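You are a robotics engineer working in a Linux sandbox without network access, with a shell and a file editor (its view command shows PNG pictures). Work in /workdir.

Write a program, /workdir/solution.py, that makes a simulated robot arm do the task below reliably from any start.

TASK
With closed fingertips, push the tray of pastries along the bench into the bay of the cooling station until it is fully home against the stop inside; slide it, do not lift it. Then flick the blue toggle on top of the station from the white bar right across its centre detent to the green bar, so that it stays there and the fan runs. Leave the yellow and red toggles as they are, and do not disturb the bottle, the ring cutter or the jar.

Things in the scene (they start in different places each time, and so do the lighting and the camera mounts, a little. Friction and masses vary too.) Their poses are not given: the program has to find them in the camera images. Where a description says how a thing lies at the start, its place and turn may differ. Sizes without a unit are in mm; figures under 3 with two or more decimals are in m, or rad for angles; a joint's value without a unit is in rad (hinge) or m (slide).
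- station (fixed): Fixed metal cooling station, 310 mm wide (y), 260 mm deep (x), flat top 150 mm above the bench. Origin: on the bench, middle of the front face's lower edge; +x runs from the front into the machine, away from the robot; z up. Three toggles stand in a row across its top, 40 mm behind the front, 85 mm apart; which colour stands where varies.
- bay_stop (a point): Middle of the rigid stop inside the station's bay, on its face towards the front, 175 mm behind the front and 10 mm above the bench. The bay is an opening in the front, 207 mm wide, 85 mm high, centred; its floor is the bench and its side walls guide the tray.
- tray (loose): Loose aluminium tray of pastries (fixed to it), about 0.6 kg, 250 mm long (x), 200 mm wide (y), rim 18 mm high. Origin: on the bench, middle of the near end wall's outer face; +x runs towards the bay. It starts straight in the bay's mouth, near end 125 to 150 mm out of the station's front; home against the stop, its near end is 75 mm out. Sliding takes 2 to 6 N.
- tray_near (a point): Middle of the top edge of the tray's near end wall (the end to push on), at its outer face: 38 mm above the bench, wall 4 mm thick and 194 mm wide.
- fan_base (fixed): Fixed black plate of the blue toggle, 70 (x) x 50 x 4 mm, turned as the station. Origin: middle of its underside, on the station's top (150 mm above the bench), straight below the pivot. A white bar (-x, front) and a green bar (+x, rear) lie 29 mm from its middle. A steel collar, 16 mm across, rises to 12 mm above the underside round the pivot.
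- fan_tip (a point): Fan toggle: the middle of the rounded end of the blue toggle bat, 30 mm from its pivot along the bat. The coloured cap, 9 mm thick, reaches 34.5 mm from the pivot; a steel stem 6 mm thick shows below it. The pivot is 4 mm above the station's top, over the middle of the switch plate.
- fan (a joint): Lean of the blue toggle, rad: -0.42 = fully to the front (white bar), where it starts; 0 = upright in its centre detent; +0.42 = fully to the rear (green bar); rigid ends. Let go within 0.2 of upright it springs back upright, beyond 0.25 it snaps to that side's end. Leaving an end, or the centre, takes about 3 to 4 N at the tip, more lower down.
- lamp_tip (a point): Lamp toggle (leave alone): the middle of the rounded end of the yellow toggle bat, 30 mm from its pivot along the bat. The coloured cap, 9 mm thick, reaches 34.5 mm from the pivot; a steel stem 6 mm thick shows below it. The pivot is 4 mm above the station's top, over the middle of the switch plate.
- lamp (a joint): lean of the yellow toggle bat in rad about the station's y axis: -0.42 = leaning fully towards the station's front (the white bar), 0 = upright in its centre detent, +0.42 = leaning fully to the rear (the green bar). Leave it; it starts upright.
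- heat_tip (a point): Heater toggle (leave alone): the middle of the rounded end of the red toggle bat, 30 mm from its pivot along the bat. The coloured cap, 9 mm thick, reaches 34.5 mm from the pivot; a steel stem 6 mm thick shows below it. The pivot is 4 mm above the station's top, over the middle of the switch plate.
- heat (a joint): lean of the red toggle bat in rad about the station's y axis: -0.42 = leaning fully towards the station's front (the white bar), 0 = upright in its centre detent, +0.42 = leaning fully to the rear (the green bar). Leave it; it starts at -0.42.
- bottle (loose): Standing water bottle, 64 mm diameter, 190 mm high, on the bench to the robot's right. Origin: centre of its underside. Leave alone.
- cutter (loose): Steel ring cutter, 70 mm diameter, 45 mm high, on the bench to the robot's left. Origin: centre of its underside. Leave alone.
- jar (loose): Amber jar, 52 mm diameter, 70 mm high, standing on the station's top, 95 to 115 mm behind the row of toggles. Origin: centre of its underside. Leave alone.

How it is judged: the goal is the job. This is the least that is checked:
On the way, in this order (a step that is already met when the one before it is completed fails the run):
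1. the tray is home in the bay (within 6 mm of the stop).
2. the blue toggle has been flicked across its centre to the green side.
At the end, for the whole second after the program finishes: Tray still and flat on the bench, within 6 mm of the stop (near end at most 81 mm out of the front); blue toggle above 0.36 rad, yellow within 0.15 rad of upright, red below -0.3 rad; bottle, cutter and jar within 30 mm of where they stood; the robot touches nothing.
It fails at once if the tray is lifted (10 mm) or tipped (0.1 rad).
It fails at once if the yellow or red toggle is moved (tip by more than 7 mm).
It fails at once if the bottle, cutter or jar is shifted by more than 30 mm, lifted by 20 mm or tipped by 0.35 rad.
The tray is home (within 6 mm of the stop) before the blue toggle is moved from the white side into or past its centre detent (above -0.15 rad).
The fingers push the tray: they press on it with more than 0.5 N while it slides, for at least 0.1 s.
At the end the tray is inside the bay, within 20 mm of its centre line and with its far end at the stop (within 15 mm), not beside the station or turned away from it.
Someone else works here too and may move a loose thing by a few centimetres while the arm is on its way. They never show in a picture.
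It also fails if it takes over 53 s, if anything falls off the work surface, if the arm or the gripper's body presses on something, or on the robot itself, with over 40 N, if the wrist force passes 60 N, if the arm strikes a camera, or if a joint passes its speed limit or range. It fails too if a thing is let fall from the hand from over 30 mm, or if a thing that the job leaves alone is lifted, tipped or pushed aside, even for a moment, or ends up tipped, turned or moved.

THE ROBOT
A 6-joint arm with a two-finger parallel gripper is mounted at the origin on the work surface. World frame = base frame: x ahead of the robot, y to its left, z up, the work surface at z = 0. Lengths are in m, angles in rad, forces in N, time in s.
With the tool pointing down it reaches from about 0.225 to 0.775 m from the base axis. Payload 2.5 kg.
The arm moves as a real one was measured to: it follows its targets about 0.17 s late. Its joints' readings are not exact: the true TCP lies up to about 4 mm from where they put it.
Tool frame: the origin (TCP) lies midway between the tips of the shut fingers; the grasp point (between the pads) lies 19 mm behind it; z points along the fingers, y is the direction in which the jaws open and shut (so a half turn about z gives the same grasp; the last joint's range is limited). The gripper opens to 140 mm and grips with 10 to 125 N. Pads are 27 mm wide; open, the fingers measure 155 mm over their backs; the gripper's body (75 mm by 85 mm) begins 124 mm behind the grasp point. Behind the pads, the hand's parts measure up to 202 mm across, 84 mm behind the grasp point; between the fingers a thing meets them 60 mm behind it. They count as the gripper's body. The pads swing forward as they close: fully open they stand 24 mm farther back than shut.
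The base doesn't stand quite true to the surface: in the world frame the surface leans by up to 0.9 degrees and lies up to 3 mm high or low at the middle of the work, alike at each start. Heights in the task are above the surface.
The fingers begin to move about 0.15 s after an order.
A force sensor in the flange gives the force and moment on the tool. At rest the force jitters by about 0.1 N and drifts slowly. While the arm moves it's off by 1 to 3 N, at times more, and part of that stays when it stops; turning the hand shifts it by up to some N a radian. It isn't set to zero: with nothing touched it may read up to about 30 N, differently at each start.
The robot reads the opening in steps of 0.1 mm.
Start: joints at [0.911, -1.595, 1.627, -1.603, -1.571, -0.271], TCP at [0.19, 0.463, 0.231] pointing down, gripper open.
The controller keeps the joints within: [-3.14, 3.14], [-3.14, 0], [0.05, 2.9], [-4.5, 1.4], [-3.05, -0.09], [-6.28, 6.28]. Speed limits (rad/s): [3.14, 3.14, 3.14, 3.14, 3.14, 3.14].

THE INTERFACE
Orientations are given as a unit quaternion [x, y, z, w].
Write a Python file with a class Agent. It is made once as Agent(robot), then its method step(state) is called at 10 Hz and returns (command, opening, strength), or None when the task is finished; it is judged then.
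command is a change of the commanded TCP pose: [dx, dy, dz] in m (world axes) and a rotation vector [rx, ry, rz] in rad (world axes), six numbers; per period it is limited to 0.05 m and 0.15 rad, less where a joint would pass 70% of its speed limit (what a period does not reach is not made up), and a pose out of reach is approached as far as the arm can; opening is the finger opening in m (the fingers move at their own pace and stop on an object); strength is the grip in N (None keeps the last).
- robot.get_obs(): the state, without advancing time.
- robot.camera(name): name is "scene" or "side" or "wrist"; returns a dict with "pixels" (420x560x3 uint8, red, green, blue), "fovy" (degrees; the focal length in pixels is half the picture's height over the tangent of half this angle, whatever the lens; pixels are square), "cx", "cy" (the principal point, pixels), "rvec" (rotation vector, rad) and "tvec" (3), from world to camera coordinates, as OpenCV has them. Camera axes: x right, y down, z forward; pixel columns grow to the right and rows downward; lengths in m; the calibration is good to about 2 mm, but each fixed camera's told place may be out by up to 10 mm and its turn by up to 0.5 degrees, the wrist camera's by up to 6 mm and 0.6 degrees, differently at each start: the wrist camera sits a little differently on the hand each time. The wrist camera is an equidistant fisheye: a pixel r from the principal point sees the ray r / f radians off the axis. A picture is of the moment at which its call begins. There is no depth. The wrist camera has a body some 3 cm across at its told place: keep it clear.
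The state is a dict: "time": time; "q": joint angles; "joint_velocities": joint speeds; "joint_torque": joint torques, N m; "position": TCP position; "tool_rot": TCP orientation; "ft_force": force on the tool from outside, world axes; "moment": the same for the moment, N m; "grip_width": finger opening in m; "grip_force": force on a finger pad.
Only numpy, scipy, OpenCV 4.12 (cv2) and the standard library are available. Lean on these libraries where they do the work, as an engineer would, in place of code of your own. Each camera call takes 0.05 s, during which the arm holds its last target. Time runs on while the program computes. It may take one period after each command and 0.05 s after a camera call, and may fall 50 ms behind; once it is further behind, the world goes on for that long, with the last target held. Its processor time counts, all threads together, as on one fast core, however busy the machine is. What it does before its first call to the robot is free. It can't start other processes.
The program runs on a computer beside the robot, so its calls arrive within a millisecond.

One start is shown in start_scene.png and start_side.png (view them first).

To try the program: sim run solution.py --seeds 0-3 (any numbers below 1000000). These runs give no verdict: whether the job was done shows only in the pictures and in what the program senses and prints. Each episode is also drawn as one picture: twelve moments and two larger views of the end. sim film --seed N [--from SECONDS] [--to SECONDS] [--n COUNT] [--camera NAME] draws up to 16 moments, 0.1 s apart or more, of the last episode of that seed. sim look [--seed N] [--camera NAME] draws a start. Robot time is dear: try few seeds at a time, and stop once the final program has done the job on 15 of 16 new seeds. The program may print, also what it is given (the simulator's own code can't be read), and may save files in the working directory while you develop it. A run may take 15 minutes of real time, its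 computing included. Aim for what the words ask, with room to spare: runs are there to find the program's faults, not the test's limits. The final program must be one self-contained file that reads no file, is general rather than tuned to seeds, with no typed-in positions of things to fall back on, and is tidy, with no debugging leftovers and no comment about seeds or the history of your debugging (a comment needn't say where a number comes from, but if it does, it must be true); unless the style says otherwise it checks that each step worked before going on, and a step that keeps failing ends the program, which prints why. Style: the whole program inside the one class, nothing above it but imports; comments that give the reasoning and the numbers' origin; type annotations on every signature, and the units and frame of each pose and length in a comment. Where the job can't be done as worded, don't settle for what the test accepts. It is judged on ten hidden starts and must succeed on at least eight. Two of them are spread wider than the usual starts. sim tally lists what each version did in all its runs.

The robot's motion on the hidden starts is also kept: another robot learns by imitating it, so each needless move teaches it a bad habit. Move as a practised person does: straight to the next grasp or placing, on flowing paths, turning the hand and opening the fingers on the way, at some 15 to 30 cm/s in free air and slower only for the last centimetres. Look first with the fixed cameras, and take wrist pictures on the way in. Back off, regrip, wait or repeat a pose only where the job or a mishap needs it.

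View /workdir/start_scene.png

View /workdir/start_side.png

```bash
cd /workdir; ls -la; sim --help; sim run --help; sim look --help; sim film --help; python -V; nproc
```

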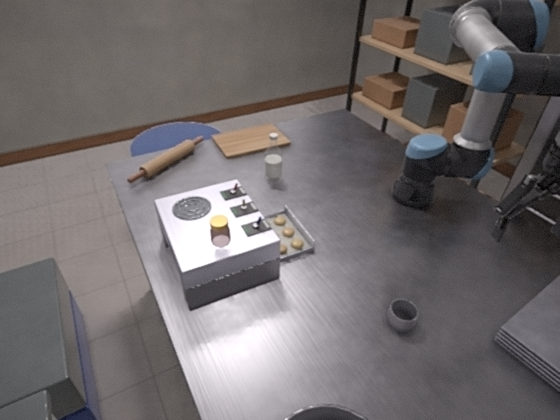

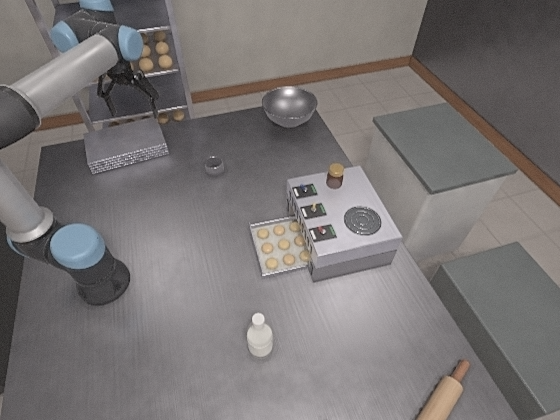

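```text
total 648
drwxr-xr-x  3 agent agent   4096 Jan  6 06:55 .
drwxr-xr-x 23 root  root    4096 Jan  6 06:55 ..
drwxr-xr-x  2 agent agent   4096 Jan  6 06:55 pics
-rw-r--r--  1 agent agent 316762 Jan  1  1970 start_scene.png
-rw-r--r--  1 agent agent 328592 Jan  1  1970 start_side.png
usage: sim [-h] {run,look,film,tally} ...

positional arguments:
  {run,look,film,tally}

options:
  -h, --help            show this help message and exit
usage: sim run [-h] [--seeds SEEDS] [--film] program

positional arguments:
  program

options:
  -h, --help     show this help message and exit
  --seeds SEEDS
  --film
usage: sim look [-h] [--seed SEED] [--camera CAMERA]

options:
  -h, --help       show this help message and exit
  --seed SEED
  --camera CAMERA
usage: sim film [-h] [--seed SEED] [--from START] [--to STOP] [--n N]
                [--camera CAMERA]

options:
  -h, --help       show this help message and exit
  --seed SEED
  --from START
  --to STOP
  --n N
  --camera CAMERA
Python 3.13.15
4
```

```bash
cd /workdir; for s in 0 1 2 3; do for c in scene side wrist; do sim look --seed $s --camera $c; done; done; ls -la . pics; sim tally
```

```text
picture: /workdir/pics/look_1.png
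picture: /workdir/pics/look_2.png
picture: /workdir/pics/look_3.png
picture: /workdir/pics/look_4.png
picture: /workdir/pics/look_5.png
picture: /workdir/pics/look_6.png
picture: /workdir/pics/look_7.png
picture: /workdir/pics/look_8.png
picture: /workdir/pics/look_9.png
picture: /workdir/pics/look_10.png
picture: /workdir/pics/look_11.png
picture: /workdir/pics/look_12.png
.:
total 648
drwxr-xr-x  3 agent agent   4096 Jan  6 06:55 .
drwxr-xr-x 23 root  root    4096 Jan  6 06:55 ..
drwxr-xr-x  2 agent agent   4096 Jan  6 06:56 pics
-rw-r--r--  1 agent agent 316762 Jan  1  1970 start_scene.png
-rw-r--r--  1 agent agent 328592 Jan  1  1970 start_side.png

pics:
total 3872
drwxr-xr-x 2 agent agent   4096 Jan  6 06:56 .
drwxr-xr-x 3 agent agent   4096 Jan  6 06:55 ..
-rw-r--r-- 1 agent agent 304834 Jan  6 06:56 look_1.png
-rw-r--r-- 1 agent agent 304001 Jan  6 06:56 look_10.png
-rw-r--r-- 1 agent agent 327170 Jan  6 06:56 look_11.png
-rw-r--r-- 1 agent agent 333432 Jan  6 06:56 look_12.png
-rw-r--r-- 1 agent agent 332433 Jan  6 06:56 look_2.png
-rw-r--r-- 1 agent agent 359402 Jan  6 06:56 look_3.png
-rw-r--r-- 1 agent agent 314410 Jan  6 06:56 look_4.png
-rw-r--r-- 1 agent agent 331443 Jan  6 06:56 look_5.png
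-rw-r--r-- 1 agent agent 356788 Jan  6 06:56 look_6.png
-rw-r--r-- 1 agent agent 301759 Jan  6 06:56 look_7.png
-rw-r--r-- 1 agent agent 335311 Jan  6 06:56 look_8.png
-rw-r--r-- 1 agent agent 333072 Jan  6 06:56 look_9.png
no runs yet
```

```bash
cd /workdir; python -c "
import cv2,numpy as np
im=[cv2.imread(f'pics/look_{i}.png') for i in range(1,13)]
print(im[0].shape)
cv2.imwrite('m.png',np.vstack([np.hstack(im[3*i:3*i+3]) for i in range(4)]))
"; pip list 2>/dev/null
```

View /workdir/m.png

```text
(420, 560, 3)
```

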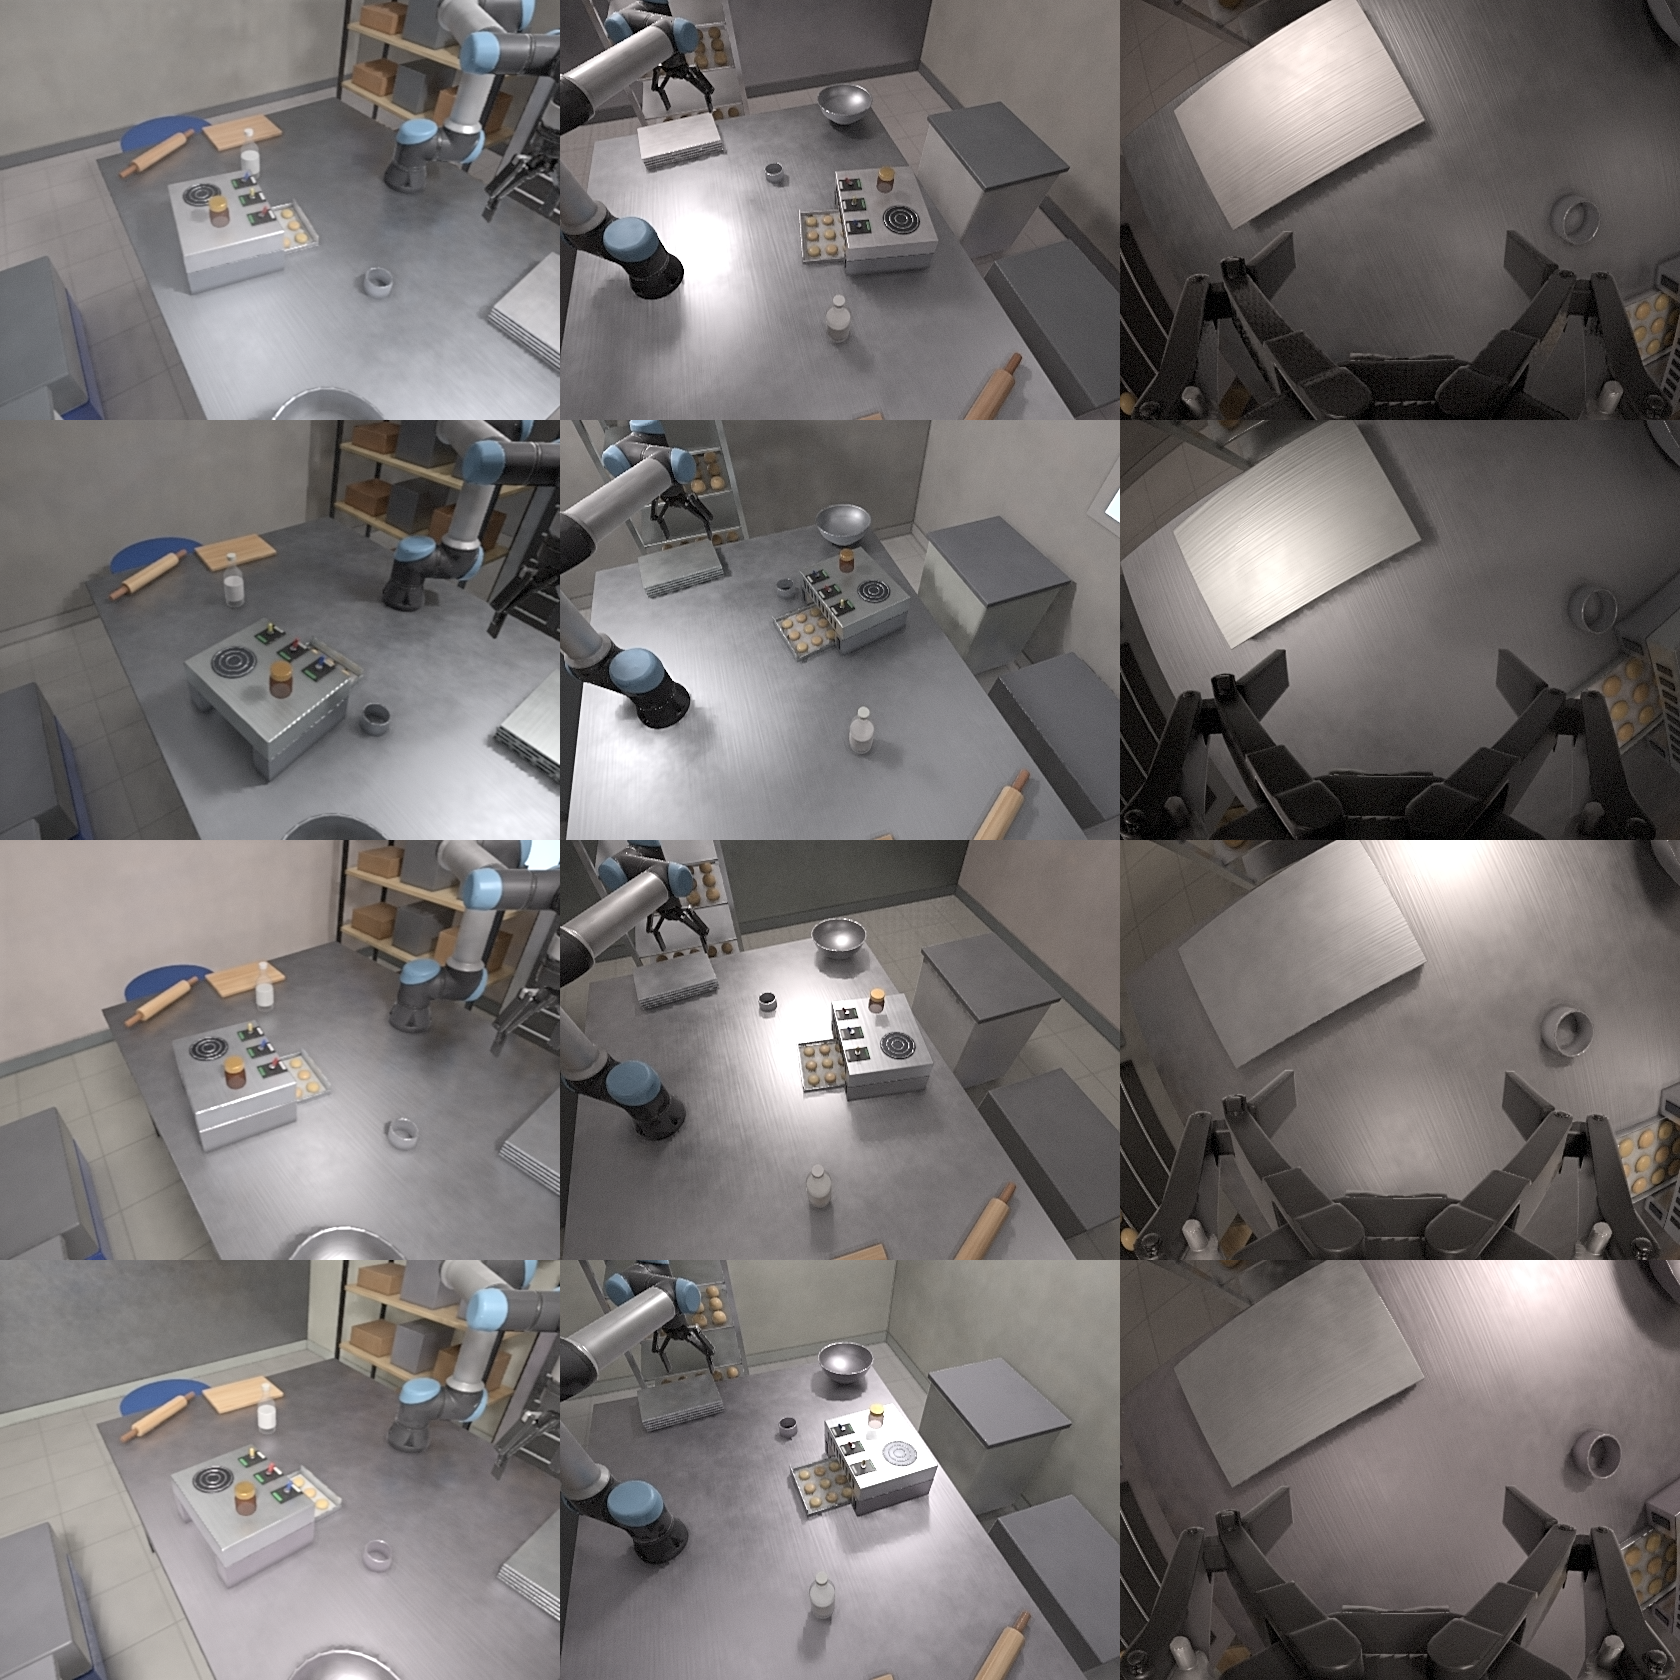

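```bash
cd /workdir; mkdir -p data; cat > probe.py <<'E'
import pickle, os, glob
class Agent:
    def __init__(self, robot):
        self.r=robot
    def step(self, s):
        d={n:self.r.camera(n) for n in ("scene","side","wrist")}
        d['s']=s
        k=len(glob.glob('/workdir/data/start*.pkl'))
        import time
        pickle.dump(d,open(f'/workdir/data/start_{time.time():.3f}.pkl','wb'))
        print(s)
        for n in ("scene","side","wrist"): print(n,{k:v for k,v in d[n].items() if k!='pixels'})
        return None
E
time sim run probe.py --seeds 0-1; ls data
```

```text
seed 0: ran (1.45 s)
  peaks (forces smoothed over 0.04 s; joint_speed as a share of its limit): {'wrist_N': 0.04, 'joint_speed': 0.0}
  printed:
    {'time': 0.0, 'q': array([ 0.910704, -1.5945  ,  1.6272  , -1.6035  , -1.5708  , -0.271308]), 'joint_velocities': array([ 3.78706705e-04, -2.02886177e-04, -6.89282773e-04, -1.10931683e-06,
           -4.61857845e-04, -7.41844681e-05]), 'joint_torque': array([ 2.75161535e-02, -2.24876703e+01, -2.37110042e+01, -2.68817335e+00,
           -1.12060474e-02,  1.60340762e-02]), 'position': array([0.18953454, 0.46269333, 0.23119886]), 'tool_rot': array([8.30380560e-01, 5.57196668e-01, 2.32074981e-06, 1.16633536e-06]), 'ft_force': array([ 3.23529288,  5.62669748, -9.38698347]), 'moment': array([ 0.13701731, -0.18166529, -0.06037737]), 'grip_force': 0.0, 'grip_width': 0.14003000000000002}
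    scene {'fovy': 58.243474481801314, 'cx': 279.86181311740205, 'cy': 208.53303062122393, 'rvec': array([ 0.712129  ,  2.54719859, -1.19516981]), 'tvec': array([ 0.45040193, -0.09527923,  1.40235853])}
    side {'fovy': 59.636920472619884, 'cx': 273.65624819835756, 'cy': 207.10822192416086, 'rvec': array([ 2.41603942, -0.37274328,  0.1400041 ]), 'tvec': array([-0.53054793,  0.21298757,  1.11919702])}
    wrist {'fovy': 65.70646984690485, 'cx': 280.22703052086376, 'cy': 204.6769687108705, 'rvec': array([-2.88218347,  0.56934541,  0.05931094]), 'tvec': array([-0.00079193,  0.46289079,  0.56298393])}
seed 1: ran (1.45 s)
  peaks (forces smoothed over 0.04 s; joint_speed as a share of its limit): {'wrist_N': 0.04, 'joint_speed': 0.0}
  printed:
    {'time': 0.0, 'q': array([ 0.910704, -1.5945  ,  1.6272  , -1.6035  , -1.5708  , -0.271296]), 'joint_velocities': array([-0.00016161,  0.000178  , -0.00057404,  0.00029156,  0.00104168,
            0.00060757]), 'joint_torque': array([  0.03619669, -22.54016138, -23.69119224,  -2.68222867,
             0.03302801,   0.03729901]), 'position': array([0.18953454, 0.46269333, 0.23119886]), 'tool_rot': array([8.30383903e-01, 5.57191685e-01, 2.32075681e-06, 1.16632144e-06]), 'ft_force': array([ 0.67448199, -5.78585158, -2.43194005]), 'moment': array([-0.04897858,  0.0301771 , -0.06484696]), 'grip_force': 0.0, 'grip_width': 0.14003000000000002}
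    scene {'fovy': 58.243474481801314, 'cx': 279.86181311740205, 'cy': 208.53303062122393, 'rvec': array([ 0.73720679,  2.53086277, -1.20120508]), 'tvec': array([ 0.44725227, -0.1152754 ,  1.37023489])}
    side {'fovy': 59.636920472619884, 'cx': 273.65624819835756, 'cy': 207.10822192416086, 'rvec': array([ 2.42040949, -0.41775421,  0.12510207]), 'tvec': array([-0.5202575 ,  0.23695928,  1.1237915 ])}
    wrist {'fovy': 65.70646984690485, 'cx': 280.22703052086376, 'cy': 204.6769687108705, 'rvec': array([-2.88218347,  0.56934541,  0.05931094]), 'tvec': array([-0.00079627,  0.46288942,  0.56298751])}
2 run
start_1799218609.960.pkl
start_1799218609.980.pkl

real	0m2.657s
user	0m0.030s
sys	0m0.008s
```

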